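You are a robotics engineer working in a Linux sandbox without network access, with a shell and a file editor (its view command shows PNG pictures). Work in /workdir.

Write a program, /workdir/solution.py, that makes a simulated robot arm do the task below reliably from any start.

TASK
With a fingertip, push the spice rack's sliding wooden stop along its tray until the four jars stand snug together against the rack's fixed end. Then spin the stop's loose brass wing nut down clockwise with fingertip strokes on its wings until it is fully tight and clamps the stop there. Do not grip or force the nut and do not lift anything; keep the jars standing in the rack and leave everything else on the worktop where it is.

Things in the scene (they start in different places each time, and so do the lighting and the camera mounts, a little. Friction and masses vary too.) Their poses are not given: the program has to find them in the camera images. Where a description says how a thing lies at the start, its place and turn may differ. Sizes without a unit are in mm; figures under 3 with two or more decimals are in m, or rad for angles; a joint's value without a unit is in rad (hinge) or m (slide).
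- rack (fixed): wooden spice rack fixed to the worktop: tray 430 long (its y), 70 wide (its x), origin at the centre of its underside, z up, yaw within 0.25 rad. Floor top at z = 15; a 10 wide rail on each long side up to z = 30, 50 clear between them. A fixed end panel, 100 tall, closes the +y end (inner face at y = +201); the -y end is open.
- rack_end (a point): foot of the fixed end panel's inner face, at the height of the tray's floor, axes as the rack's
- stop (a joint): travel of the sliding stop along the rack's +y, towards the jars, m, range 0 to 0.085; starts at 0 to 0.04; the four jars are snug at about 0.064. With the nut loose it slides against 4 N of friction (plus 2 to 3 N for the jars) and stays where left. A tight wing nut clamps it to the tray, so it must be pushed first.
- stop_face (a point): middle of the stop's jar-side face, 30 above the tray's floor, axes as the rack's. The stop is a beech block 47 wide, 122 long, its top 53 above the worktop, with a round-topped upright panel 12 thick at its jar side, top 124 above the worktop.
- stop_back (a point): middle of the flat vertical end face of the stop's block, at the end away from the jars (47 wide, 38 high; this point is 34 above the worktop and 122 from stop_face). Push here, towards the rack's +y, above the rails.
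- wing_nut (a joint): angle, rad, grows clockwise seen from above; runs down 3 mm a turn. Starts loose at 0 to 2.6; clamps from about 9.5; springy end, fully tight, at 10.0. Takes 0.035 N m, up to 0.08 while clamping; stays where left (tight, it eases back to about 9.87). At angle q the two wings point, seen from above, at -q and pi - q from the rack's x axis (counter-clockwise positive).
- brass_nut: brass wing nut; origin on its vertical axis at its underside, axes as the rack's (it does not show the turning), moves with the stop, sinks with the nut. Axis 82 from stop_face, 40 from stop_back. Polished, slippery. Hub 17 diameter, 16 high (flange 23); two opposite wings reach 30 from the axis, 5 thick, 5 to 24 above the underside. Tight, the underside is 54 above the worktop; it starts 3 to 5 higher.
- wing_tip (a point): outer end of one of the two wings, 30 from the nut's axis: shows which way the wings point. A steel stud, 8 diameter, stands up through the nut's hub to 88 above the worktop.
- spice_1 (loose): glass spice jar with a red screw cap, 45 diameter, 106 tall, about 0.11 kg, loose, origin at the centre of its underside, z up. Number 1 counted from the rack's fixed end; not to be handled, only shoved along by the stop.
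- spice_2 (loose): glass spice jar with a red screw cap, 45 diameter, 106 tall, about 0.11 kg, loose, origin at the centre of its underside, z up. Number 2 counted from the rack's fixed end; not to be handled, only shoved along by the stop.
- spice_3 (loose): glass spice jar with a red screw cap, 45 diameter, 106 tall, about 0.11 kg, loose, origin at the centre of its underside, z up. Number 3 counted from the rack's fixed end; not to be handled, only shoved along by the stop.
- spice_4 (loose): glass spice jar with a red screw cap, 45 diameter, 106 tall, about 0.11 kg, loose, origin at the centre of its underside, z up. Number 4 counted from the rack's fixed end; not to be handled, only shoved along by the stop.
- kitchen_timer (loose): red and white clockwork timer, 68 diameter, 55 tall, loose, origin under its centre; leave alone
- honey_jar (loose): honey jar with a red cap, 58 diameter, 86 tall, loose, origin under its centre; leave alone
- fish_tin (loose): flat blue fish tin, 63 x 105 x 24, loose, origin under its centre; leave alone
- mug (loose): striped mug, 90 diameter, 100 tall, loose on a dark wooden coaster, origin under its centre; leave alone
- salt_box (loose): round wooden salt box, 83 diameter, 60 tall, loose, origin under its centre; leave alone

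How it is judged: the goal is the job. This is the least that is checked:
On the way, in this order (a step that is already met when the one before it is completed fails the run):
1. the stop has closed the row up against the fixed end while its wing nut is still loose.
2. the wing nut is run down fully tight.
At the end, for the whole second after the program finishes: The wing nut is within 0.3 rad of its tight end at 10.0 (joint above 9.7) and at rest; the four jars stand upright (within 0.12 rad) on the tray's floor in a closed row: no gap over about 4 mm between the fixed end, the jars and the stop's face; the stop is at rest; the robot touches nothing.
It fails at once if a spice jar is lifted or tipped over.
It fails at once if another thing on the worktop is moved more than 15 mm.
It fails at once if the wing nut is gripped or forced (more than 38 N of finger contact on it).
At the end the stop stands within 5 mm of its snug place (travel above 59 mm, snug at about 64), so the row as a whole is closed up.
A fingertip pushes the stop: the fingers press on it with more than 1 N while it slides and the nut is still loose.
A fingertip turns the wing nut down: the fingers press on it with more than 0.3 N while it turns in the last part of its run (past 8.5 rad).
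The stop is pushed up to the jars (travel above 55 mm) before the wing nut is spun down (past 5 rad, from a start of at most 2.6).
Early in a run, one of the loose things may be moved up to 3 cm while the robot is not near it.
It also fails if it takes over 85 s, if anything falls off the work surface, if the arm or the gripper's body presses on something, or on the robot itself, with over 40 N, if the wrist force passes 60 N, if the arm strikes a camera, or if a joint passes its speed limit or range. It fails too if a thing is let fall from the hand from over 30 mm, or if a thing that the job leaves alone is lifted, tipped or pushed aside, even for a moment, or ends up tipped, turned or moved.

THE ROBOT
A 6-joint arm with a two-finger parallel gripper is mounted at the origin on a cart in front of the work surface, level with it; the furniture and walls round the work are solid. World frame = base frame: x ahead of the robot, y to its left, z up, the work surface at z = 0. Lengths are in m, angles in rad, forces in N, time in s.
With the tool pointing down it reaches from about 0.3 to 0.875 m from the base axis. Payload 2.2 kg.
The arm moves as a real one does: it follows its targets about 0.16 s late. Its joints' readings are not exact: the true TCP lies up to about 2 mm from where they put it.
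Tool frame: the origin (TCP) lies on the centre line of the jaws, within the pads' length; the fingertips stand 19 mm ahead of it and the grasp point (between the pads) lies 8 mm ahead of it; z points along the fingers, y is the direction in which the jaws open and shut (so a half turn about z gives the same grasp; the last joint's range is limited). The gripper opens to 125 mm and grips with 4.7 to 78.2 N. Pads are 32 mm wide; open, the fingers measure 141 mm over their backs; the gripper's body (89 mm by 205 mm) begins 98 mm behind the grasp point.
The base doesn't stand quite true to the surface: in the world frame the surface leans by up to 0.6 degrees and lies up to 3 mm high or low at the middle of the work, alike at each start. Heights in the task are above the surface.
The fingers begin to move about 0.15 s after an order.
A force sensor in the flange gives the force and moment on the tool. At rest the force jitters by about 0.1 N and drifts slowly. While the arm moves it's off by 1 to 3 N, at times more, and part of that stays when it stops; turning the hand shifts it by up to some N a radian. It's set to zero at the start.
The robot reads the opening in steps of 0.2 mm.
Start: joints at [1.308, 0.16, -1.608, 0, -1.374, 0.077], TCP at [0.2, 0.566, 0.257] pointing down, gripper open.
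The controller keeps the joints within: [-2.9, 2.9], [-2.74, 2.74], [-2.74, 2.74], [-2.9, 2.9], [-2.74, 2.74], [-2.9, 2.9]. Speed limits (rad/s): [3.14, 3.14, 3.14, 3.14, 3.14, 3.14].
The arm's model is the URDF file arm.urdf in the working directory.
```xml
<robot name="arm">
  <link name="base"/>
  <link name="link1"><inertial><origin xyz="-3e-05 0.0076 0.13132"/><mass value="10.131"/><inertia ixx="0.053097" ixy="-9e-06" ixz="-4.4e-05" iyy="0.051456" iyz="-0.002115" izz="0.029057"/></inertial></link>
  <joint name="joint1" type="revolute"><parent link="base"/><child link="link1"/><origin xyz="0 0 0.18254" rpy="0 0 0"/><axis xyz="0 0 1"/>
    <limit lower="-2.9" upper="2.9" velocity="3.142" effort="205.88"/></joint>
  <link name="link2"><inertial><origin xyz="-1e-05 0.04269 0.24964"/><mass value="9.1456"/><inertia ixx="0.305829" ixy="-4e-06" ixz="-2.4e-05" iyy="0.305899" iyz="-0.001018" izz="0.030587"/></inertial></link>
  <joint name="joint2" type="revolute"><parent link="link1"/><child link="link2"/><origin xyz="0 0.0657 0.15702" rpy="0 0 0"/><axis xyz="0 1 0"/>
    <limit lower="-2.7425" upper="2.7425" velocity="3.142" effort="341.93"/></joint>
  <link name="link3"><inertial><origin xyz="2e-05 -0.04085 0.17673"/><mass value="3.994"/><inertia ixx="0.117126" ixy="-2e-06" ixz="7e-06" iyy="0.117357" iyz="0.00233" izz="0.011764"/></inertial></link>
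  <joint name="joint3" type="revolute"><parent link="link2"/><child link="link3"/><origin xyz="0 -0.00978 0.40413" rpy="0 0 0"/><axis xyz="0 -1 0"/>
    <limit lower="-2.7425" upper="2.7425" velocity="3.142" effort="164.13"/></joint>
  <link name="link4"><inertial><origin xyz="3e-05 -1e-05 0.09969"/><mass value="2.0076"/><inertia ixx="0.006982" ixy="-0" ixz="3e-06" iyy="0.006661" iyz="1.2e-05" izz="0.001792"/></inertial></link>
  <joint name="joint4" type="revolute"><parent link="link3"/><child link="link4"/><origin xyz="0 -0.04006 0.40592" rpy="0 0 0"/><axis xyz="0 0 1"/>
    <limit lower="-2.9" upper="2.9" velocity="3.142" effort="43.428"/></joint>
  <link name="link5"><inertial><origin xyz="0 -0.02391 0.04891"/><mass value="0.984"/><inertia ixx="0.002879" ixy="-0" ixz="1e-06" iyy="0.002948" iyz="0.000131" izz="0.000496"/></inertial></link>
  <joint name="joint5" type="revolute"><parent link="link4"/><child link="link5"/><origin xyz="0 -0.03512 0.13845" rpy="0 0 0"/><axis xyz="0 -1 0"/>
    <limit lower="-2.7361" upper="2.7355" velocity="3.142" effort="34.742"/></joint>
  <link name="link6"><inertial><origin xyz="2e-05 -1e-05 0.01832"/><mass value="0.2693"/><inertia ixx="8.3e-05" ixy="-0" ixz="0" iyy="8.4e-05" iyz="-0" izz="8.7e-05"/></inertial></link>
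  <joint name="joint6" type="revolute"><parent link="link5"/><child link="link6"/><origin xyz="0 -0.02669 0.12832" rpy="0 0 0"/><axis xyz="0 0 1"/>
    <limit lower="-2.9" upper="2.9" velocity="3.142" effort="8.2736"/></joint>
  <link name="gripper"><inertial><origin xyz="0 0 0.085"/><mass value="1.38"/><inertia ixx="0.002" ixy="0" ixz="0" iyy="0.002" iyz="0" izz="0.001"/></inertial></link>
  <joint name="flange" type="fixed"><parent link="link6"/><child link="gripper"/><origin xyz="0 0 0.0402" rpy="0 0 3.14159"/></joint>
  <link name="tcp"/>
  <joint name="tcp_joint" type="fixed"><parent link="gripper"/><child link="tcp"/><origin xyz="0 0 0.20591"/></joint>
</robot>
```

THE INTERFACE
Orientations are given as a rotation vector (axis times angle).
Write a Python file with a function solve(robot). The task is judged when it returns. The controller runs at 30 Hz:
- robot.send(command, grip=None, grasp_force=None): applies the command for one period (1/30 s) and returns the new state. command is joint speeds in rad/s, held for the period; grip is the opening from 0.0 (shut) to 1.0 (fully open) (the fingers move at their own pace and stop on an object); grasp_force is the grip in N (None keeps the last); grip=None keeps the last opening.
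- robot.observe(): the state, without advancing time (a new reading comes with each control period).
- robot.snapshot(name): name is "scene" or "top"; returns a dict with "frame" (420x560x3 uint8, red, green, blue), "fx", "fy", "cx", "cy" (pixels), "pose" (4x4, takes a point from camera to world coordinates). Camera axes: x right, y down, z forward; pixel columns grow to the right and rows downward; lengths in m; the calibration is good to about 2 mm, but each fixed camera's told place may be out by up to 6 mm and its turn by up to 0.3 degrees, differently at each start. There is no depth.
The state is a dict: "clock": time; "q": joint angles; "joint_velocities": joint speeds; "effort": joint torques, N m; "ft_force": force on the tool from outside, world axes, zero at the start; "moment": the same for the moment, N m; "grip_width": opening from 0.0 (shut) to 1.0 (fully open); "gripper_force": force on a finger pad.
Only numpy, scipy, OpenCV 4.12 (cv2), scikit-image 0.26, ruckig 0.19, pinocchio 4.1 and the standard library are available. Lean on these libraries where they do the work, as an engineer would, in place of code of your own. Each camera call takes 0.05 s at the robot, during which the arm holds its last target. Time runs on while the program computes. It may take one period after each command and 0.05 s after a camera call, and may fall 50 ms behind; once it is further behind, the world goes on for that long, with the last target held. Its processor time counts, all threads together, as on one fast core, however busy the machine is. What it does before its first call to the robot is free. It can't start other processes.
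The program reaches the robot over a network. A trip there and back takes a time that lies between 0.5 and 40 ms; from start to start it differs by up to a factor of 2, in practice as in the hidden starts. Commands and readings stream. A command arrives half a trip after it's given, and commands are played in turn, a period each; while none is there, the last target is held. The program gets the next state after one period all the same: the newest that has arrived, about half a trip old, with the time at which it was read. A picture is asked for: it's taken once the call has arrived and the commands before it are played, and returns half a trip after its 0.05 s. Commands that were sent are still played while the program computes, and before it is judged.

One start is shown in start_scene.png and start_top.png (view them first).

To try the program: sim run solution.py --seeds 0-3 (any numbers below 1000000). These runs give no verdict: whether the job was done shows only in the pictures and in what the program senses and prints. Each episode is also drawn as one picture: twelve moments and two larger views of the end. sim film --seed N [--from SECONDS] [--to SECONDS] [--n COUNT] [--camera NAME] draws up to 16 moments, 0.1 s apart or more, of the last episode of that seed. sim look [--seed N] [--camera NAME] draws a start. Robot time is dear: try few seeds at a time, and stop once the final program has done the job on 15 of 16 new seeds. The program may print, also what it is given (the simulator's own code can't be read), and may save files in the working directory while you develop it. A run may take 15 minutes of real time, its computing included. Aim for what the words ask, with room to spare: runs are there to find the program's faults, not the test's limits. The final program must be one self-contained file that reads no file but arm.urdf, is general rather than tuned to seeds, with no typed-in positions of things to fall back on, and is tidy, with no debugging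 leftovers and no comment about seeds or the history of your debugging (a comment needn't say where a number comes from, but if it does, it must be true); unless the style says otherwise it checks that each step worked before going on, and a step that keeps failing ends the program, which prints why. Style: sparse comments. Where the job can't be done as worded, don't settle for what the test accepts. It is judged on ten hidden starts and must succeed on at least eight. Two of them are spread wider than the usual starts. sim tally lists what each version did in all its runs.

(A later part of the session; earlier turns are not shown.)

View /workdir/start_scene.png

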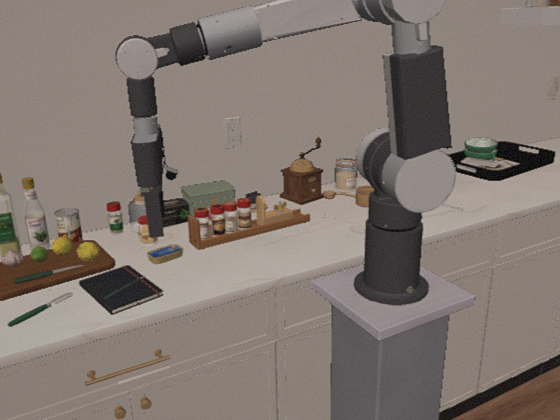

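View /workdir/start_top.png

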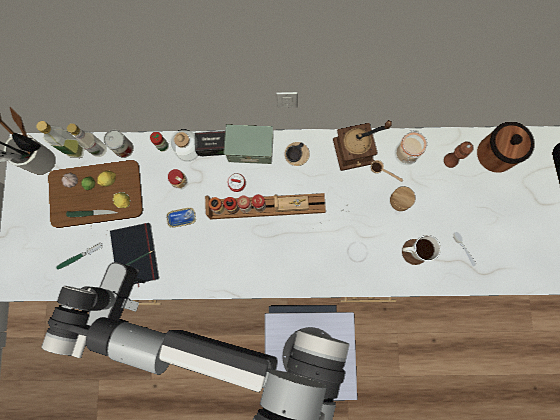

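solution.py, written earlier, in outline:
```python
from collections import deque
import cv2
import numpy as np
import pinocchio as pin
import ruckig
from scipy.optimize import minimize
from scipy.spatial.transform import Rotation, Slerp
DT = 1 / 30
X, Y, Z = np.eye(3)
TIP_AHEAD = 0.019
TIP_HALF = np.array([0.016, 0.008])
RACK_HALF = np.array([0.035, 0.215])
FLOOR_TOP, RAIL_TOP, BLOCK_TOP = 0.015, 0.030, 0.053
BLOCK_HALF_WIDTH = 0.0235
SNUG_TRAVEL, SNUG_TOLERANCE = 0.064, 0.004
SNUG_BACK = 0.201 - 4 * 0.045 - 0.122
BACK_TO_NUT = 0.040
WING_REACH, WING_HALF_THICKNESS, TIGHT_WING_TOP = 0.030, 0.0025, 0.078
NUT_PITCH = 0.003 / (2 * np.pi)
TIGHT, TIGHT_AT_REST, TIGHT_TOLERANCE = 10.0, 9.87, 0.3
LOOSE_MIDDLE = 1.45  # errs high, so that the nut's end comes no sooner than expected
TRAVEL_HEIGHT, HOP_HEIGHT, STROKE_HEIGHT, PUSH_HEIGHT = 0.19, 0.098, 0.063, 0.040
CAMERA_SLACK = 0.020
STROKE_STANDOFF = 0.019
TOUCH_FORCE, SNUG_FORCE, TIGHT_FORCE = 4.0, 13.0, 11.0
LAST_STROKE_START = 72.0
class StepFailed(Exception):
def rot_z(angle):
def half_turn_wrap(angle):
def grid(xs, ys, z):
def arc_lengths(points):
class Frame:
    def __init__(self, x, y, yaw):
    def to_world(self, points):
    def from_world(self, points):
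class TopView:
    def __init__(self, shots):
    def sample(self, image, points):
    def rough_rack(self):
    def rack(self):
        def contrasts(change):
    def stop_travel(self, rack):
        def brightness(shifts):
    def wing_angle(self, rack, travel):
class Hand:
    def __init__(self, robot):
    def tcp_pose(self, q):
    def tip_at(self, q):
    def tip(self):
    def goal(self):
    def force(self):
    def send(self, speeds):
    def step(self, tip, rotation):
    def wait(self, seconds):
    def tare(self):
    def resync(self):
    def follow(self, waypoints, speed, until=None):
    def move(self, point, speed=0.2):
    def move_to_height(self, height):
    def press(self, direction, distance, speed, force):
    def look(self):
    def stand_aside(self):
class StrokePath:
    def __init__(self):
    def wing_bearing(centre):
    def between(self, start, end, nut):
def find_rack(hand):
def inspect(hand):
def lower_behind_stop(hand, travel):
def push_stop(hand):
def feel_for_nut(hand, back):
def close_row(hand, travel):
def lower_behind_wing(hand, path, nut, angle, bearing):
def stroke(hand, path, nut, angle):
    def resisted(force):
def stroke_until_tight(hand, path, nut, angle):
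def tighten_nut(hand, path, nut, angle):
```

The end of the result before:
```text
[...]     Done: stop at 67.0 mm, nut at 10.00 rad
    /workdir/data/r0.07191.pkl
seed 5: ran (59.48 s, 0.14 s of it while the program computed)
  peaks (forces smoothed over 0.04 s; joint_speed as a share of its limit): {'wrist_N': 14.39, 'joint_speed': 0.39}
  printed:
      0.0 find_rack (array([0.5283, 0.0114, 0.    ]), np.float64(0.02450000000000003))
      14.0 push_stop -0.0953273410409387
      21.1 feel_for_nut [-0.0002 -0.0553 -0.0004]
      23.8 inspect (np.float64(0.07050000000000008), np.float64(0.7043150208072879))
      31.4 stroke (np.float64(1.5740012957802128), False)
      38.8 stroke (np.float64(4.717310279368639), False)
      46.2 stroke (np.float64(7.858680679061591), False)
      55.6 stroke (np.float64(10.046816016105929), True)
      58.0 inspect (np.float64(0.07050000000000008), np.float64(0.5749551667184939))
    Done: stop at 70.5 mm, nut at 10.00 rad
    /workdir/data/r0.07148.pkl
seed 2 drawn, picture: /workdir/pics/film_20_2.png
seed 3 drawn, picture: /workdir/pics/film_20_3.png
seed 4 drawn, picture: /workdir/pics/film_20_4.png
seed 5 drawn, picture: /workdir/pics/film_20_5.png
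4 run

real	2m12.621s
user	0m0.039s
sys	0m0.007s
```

```bash
cd /workdir; cat > dev/v3.py <<'E'
import sys;sys.path.insert(0,'.')
from solution import *
import pickle,glob
T=[]
for f in sys.argv[1:]:
    log,shots,ev=pickle.load(open(f,'rb'))
    R=TopView(shots[0]).rack();v=TopView(shots[-1]);tr=v.stop_travel(R);print(f,tr,R.origin)
    k=.0003
    eye=v.camera['pose'][:3,3]
    im=v.sample(np.mean([s['frame'] for s in shots[-1]],0).astype(np.uint8),R.to_world(grid(np.arange(.065,-.045,-k),np.arange(.25,-.235,-k),0.)))
    e=R.from_world(eye)
    def px(p):
        p=np.array(p);q=e+(p-e)*e[2]/(e[2]-p[2]);return int((.25-q[1])/k),int((.065-q[0])/k)
    def poly(P,c):cv2.polylines(im,[np.array([px(p) for p in P])],True,c,1)
    poly([(-.035,.215,0),(-.035,-.215,0),(-.035,-.215,.03),(-.025,-.215,.03),(-.025,-.215,.015),(.025,-.215,.015),(.025,-.215,.03),(.035,-.215,.03),(.035,.215,.03),(.035,.215,.1),(-.035,.215,.1)],(0,255,0))
    b=SNUG_BACK-SNUG_TRAVEL+tr
    poly([(-.0235,b,.053),(.0235,b,.053),(.0235,b+.11,.053),(-.0235,b+.11,.053)],(0,0,255))
    for i in range(4):poly([(.0225*np.cos(a),.1785-.045*i+.0225*np.sin(a),.121) for a in np.linspace(0,6.28,30)],(0,255,255))
    T.append(im)
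cv2.imwrite('pics/v.png',np.vstack(T)[...,::-1])
E
python dev/v3.py data/r*.pkl
```

View /workdir/pics/v.png

```text
data/r0.06477.pkl 0.06950000000000008 [ 0.48414649 -0.08650463  0.        ]
data/r0.06520.pkl 0.07100000000000008 [ 0.4546438  -0.06961594  0.        ]
data/r0.07148.pkl 0.07050000000000008 [0.52826989 0.01136695 0.        ]
data/r0.07191.pkl 0.06700000000000007 [0.49053769 0.00050268 0.        ]
data/r0.07271.pkl 0.06750000000000007 [0.57343951 0.19284916 0.        ]
```

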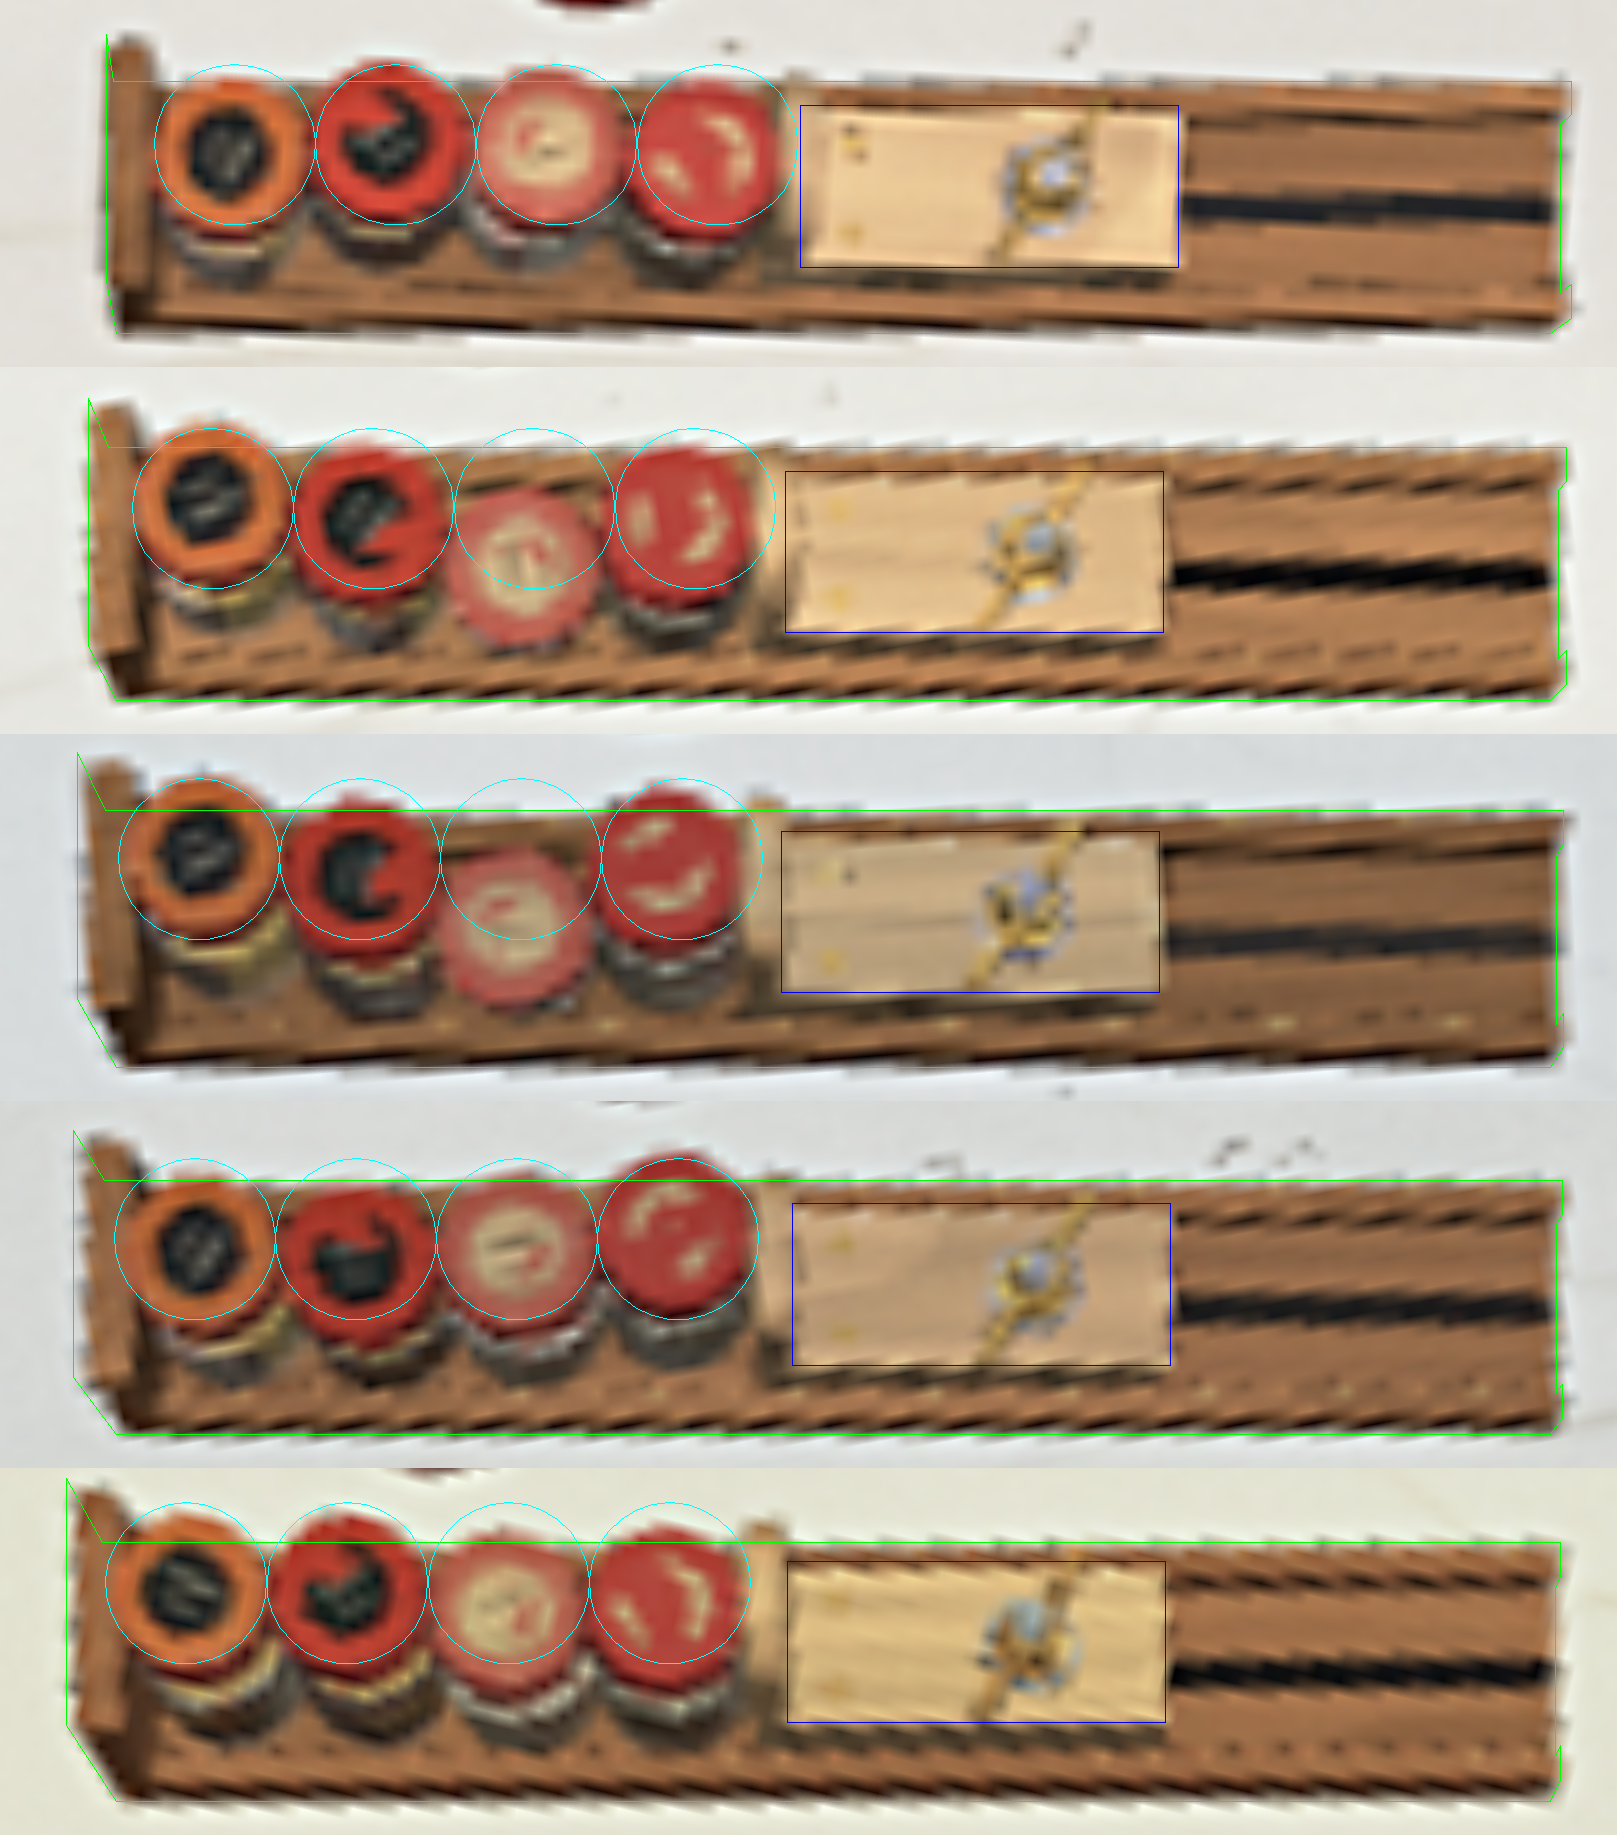

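```bash
cd /workdir; cat > dev/v4.py <<'E'
import sys;sys.path.insert(0,'.')
from solution import *
import pickle,glob
T=[]
for f in sys.argv[1:]:
    log,shots,ev=pickle.load(open(f,'rb'))
    R=TopView(shots[0]).rack();row=[]
    for sh in (shots[0],shots[1],shots[-1]):
        v=TopView(sh);k=.0005
        im=v.sample(np.mean([s['frame'] for s in sh],0).astype(np.uint8),R.to_world(grid(np.arange(.045,-.055,-k),np.arange(.225,-.11,-k),.121)))
        cv2.line(im,(0,90),(im.shape[1],90),(0,255,0),1);row.append(im)
    T.append(np.hstack(row))
cv2.imwrite('pics/v.png',np.vstack(T)[...,::-1])
E
python dev/v4.py data/r*.pkl
cat > dev/push.py <<'E'
import sys,pickle,numpy as np
np.set_printoptions(precision=1,suppress=True,linewidth=200)
for f in sys.argv[2:]:
    log,shots,ev=pickle.load(open(f,'rb'));print(f)
    L=[l for l in log if 'push_stop' in l[1]];e=max(l[2][1] for l in L)
    print(' | '.join('%.1f %.1f z%.1f'%((l[2][1]-e)*1e3,-l[4][1],l[4][2]) for l in L[::int(sys.argv[1])]))
E
python dev/push.py 3 data/r*.pkl
```

View /workdir/pics/v.png

```text
data/r0.06477.pkl
-90.9 0.4 z0.1 | -90.9 0.5 z0.2 | -90.9 0.7 z0.4 | -90.9 0.6 z0.3 | -90.9 0.1 z-0.2 | -90.8 0.1 z-0.0 | -89.4 0.5 z-0.6 | -87.3 0.6 z-0.6 | -85.3 0.4 z-0.5 | -83.1 0.3 z-0.7 | -81.1 0.6 z-0.5 | -79.0 0.3 z-0.5 | -77.0 0.6 z-0.4 | -75.0 0.9 z-1.0 | -73.0 0.2 z-0.5 | -71.1 0.8 z-0.4 | -69.1 0.4 z-0.8 | -67.1 0.2 z-1.0 | -65.4 1.3 z-0.8 | -64.7 4.8 z-2.3 | -62.4 4.4 z-2.7 | -60.1 4.5 z-2.8 | -57.7 4.1 z-2.7 | -55.4 4.6 z-2.5 | -53.3 4.5 z-2.3 | -51.2 4.6 z-2.7 | -49.2 4.6 z-2.2 | -47.2 4.8 z-1.9 | -45.1 4.5 z-2.0 | -43.1 4.4 z-2.0 | -41.1 4.6 z-2.2 | -39.1 4.5 z-2.2 | -37.1 4.1 z-2.3 | -35.1 4.6 z-2.0 | -33.1 5.3 z-1.9 | -31.4 4.3 z-2.4 | -30.9 4.3 z-1.9 | -30.9 4.0 z-1.9 | -30.9 4.3 z-1.6 | -30.3 4.1 z-1.8 | -29.6 4.3 z-1.5 | -28.9 4.2 z-1.5 | -28.2 4.3 z-1.5 | -27.5 4.2 z-1.5 | -26.8 4.4 z-1.7 | -26.1 4.5 z-1.5 | -25.4 4.5 z-1.8 | -24.7 4.4 z-1.7 | -24.0 4.3 z-1.5 | -23.3 4.5 z-1.5 | -22.6 4.4 z-1.7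 | -21.9 4.1 z-1.6 | -21.2 4.4 z-1.3 | -20.5 4.4 z-1.4 | -19.8 4.4 z-1.0 | -19.1 4.4 z-1.0 | -18.4 4.7 z-1.3 | -17.7 4.2 z-1.5 | -17.0 4.6 z-1.3 | -16.3 4.6 z-1.0 | -15.6 4.4 z-1.4 | -14.9 4.4 z-1.5 | -14.2 4.4 z-1.4 | -13.6 4.7 z-1.5 | -12.9 5.0 z-1.6 | -12.2 4.7 z-1.7 | -11.4 4.7 z-1.3 | -10.7 4.7 z-1.9 | -10.1 4.8 z-1.2 | -9.4 5.0 z-0.9 | -8.7 5.1 z-1.4 | -8.0 4.8 z-1.0 | -7.3 4.7 z-1.3 | -6.5 4.6 z-1.2 | -5.8 4.8 z-1.7 | -5.1 5.1 z-1.4 | -4.4 4.9 z-1.5 | -3.8 5.0 z-1.7 | -3.1 5.0 z-1.9 | -2.4 5.0 z-1.8 | -1.7 5.3 z-1.5 | -1.0 5.1 z-1.8 | -0.7 6.8 z-2.1 | -0.3 7.9 z-2.1 | -0.2 9.6 z-2.5 | -0.1 10.9 z-3.2 | -0.1 12.5 z-4.2 | -0.0 14.1 z-4.8 | -0.0 14.6 z-5.0 | -0.0 12.5 z-4.2 | -0.1 4.8 z0.7
data/r0.06520.pkl
-68.7 0.1 z-0.6 | -68.6 0.1 z-0.3 | -68.7 0.1 z-0.3 | -68.6 0.1 z-0.4 | -68.7 0.2 z0.0 | -68.6 0.4 z0.2 | -67.2 -0.1 z-0.2 | -65.1 0.4 z-0.4 | -63.0 0.8 z0.1 | -60.9 0.8 z-0.7 | -58.8 0.5 z-0.7 | -56.8 1.1 z-0.4 | -54.8 0.8 z-0.1 | -53.2 1.6 z-0.1 | -52.1 5.1 z-1.5 | -50.1 4.6 z-2.0 | -47.8 4.8 z-1.8 | -45.4 4.9 z-1.7 | -43.2 5.0 z-1.9 | -41.1 4.9 z-1.3 | -39.0 5.0 z-1.4 | -37.0 4.7 z-1.0 | -34.9 4.6 z-1.1 | -32.9 4.8 z-0.9 | -30.9 5.3 z-1.5 | -28.9 4.8 z-1.5 | -26.9 4.7 z-0.8 | -24.9 5.0 z-0.7 | -23.2 4.8 z-0.9 | -22.7 4.6 z-0.6 | -22.6 4.6 z-0.4 | -22.6 4.7 z-0.6 | -22.1 4.8 z-0.6 | -21.4 4.8 z-0.6 | -20.7 4.9 z-1.0 | -20.0 5.2 z-1.1 | -19.3 5.0 z-0.7 | -18.6 5.2 z-0.7 | -17.9 5.1 z-0.4 | -17.2 4.5 z-0.3 | -16.5 4.8 z-0.4 | -15.8 5.2 z-0.0 | -15.1 5.5 z-0.3 | -14.4 5.3 z-0.1 | -13.7 5.1 z0.2 | -13.0 4.9 z0.5 | -12.3 5.5 z0.3 | -11.6 5.3 z0.3 | -10.9 5.1 z0.0 | -10.2 5.4 z0.2 | -9.5 5.0 z0.7 | -8.8 5.2 z0.5 | -8.1 5.2 z0.9 | -7.4 5.4 z0.3 | -6.7 5.0 z0.3 | -6.0 5.3 z0.3 | -5.3 5.1 z0.7 | -4.7 5.7 z0.5 | -3.9 5.6 z0.4 | -3.4 6.4 z0.8 | -2.8 6.6 z0.6 | -2.2 7.0 z0.6 | -1.7 7.7 z0.4 | -1.0 7.9 z0.3 | -0.4 7.9 z0.3 | -0.2 10.0 z0.1 | -0.1 11.6 z-0.2 | -0.0 13.3 z-0.6 | -0.0 14.9 z-1.2 | -0.0 14.6 z-1.2 | -0.1 9.3 z-0.8
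data/r0.07148.pkl
-65.8 0.5 z-0.2 | -65.8 0.5 z-0.2 | -65.8 0.5 z-0.2 | -65.8 0.3 z-0.3 | -65.8 -0.2 z-0.2 | -65.8 0.2 z0.0 | -64.5 0.7 z-0.1 | -62.4 0.4 z-0.4 | -60.2 -0.2 z-0.5 | -58.1 0.3 z-0.7 | -56.0 0.6 z-0.6 | -53.9 -0.0 z-0.5 | -51.9 0.6 z-0.5 | -49.9 -0.2 z-0.5 | -48.0 -0.1 z-0.2 | -46.4 1.6 z-0.5 | -45.4 4.6 z-1.2 | -43.3 4.4 z-1.9 | -41.0 4.0 z-1.3 | -38.6 3.9 z-1.1 | -36.3 4.3 z-1.2 | -34.2 4.2 z-1.0 | -32.1 4.5 z-0.9 | -30.1 4.5 z-0.9 | -28.1 3.8 z-0.6 | -26.6 3.7 z-0.4 | -26.3 4.1 z0.0 | -26.3 4.1 z0.0 | -26.2 4.5 z0.3 | -25.5 4.2 z0.4 | -24.8 3.9 z0.1 | -24.1 4.0 z0.1 | -23.4 4.0 z-0.1 | -22.7 4.2 z-0.2 | -22.0 4.5 z-0.2 | -21.3 4.5 z-0.1 | -20.6 4.5 z-0.2 | -19.9 4.5 z0.1 | -19.2 4.0 z0.1 | -18.5 4.3 z-0.1 | -17.8 4.4 z0.5 | -17.1 4.5 z0.6 | -16.4 4.6 z0.7 | -15.7 4.4 z0.5 | -15.0 4.3 z0.6 | -14.3 4.6 z0.3 | -13.6 4.4 z0.4 | -12.9 4.2 z0.3 | -12.2 4.4 z0.6 | -11.5 4.3 z0.8 | -10.7 4.5 z1.1 | -10.1 4.9 z0.6 | -9.4 5.2 z0.8 | -8.7 4.4 z1.1 | -8.0 4.6 z0.7 | -7.3 5.0 z0.9 | -6.6 5.0 z0.8 | -5.9 5.0 z0.8 | -5.2 4.8 z0.7 | -4.8 5.9 z0.8 | -4.5 7.6 z0.7 | -4.3 9.0 z1.0 | -3.0 6.5 z0.6 | -2.3 6.3 z0.7 | -1.4 5.8 z0.6 | -0.7 6.1 z0.3 | -0.6 8.4 z0.2 | -0.3 9.7 z0.1 | -0.2 10.9 z-0.1 | -0.1 12.2 z-0.5 | -0.0 13.6 z-0.9 | 0.0 14.7 z-1.0 | -0.0 14.2 z-0.9 | -0.1 6.8 z0.8
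data/r0.07191.pkl
-53.0 0.4 z0.5 | -52.9 0.3 z0.5 | -52.9 0.3 z0.2 | -52.9 0.5 z0.4 | -52.9 0.1 z0.2 | -52.9 0.2 z0.1 | -51.5 0.1 z0.1 | -49.5 -0.2 z-0.4 | -47.3 0.3 z-0.7 | -45.2 0.2 z-0.6 | -43.1 -0.1 z-0.7 | -41.1 0.3 z-0.9 | -39.1 -0.1 z-0.8 | -37.3 0.5 z-0.9 | -36.4 4.7 z-1.6 | -34.3 4.5 z-1.5 | -32.1 3.8 z-1.3 | -29.7 4.0 z-1.4 | -27.5 4.0 z-1.3 | -25.3 4.4 z-1.5 | -23.2 4.8 z-1.2 | -21.2 4.4 z-1.3 | -19.8 4.5 z-1.1 | -19.5 4.6 z-1.0 | -19.4 4.7 z-0.9 | -19.3 4.7 z-0.6 | -18.7 4.5 z-0.6 | -18.0 4.7 z-0.5 | -17.3 4.6 z-0.1 | -16.6 4.8 z-0.0 | -15.8 4.6 z-0.2 | -15.1 4.9 z-0.5 | -14.4 4.7 z-0.2 | -13.7 4.5 z-0.1 | -13.1 4.8 z-0.6 | -12.4 4.7 z-0.1 | -11.7 4.5 z-0.2 | -11.0 5.0 z-0.1 | -10.2 5.0 z0.3 | -9.5 4.7 z0.3 | -8.9 5.0 z0.1 | -8.2 5.3 z-0.1 | -7.5 5.1 z0.1 | -6.8 4.5 z0.0 | -6.1 4.8 z0.3 | -5.4 4.9 z0.3 | -4.7 5.1 z0.4 | -4.0 5.0 z0.5 | -3.3 4.9 z0.4 | -2.6 5.0 z-0.1 | -1.9 5.1 z-0.2 | -1.5 6.2 z-0.0 | -1.2 7.9 z0.1 | -0.6 8.0 z0.2 | -0.3 9.3 z-0.1 | -0.2 10.6 z-0.5 | -0.1 11.9 z-1.0 | -0.1 13.4 z-0.8 | 0.0 14.5 z-0.8 | -0.0 13.8 z-0.8 | -0.1 6.1 z0.4
data/r0.07271.pkl
-42.6 -0.3 z0.3 | -42.6 -0.3 z0.3 | -42.6 -0.2 z0.3 | -42.6 -0.2 z0.4 | -42.6 -0.1 z-0.1 | -42.6 -0.2 z0.1 | -41.6 0.6 z0.0 | -39.4 0.3 z-0.1 | -37.1 0.9 z-0.6 | -35.3 2.1 z-0.6 | -34.5 5.4 z-1.9 | -32.0 4.5 z-2.8 | -29.8 5.3 z-3.7 | -27.3 5.0 z-3.5 | -25.1 4.5 z-4.1 | -23.0 5.2 z-3.9 | -20.9 4.5 z-4.1 | -19.0 4.9 z-4.1 | -17.0 4.8 z-4.7 | -15.0 5.4 z-4.2 | -13.0 4.9 z-4.6 | -11.8 4.8 z-4.3 | -11.7 5.0 z-3.9 | -11.7 5.0 z-4.0 | -11.4 5.5 z-3.5 | -10.7 5.2 z-4.2 | -10.1 5.5 z-4.4 | -9.3 5.7 z-3.9 | -8.6 5.2 z-4.0 | -7.9 5.4 z-3.9 | -7.2 5.5 z-3.9 | -6.5 5.1 z-3.8 | -5.8 5.3 z-3.9 | -5.1 5.2 z-3.3 | -4.5 5.4 z-3.8 | -3.8 5.4 z-4.3 | -3.1 6.0 z-4.0 | -2.4 5.9 z-3.8 | -1.7 5.9 z-4.1 | -1.2 6.5 z-4.2 | -0.9 7.5 z-4.0 | -0.6 8.4 z-4.4 | -0.4 9.6 z-4.7 | -0.3 10.8 z-4.9 | -0.2 11.9 z-5.1 | -0.1 13.0 z-5.1 | -0.0 14.3 z-5.7 | -0.0 14.7 z-5.9 | -0.0 13.0 z-5.8 | -0.1 5.8 z-4.3
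```

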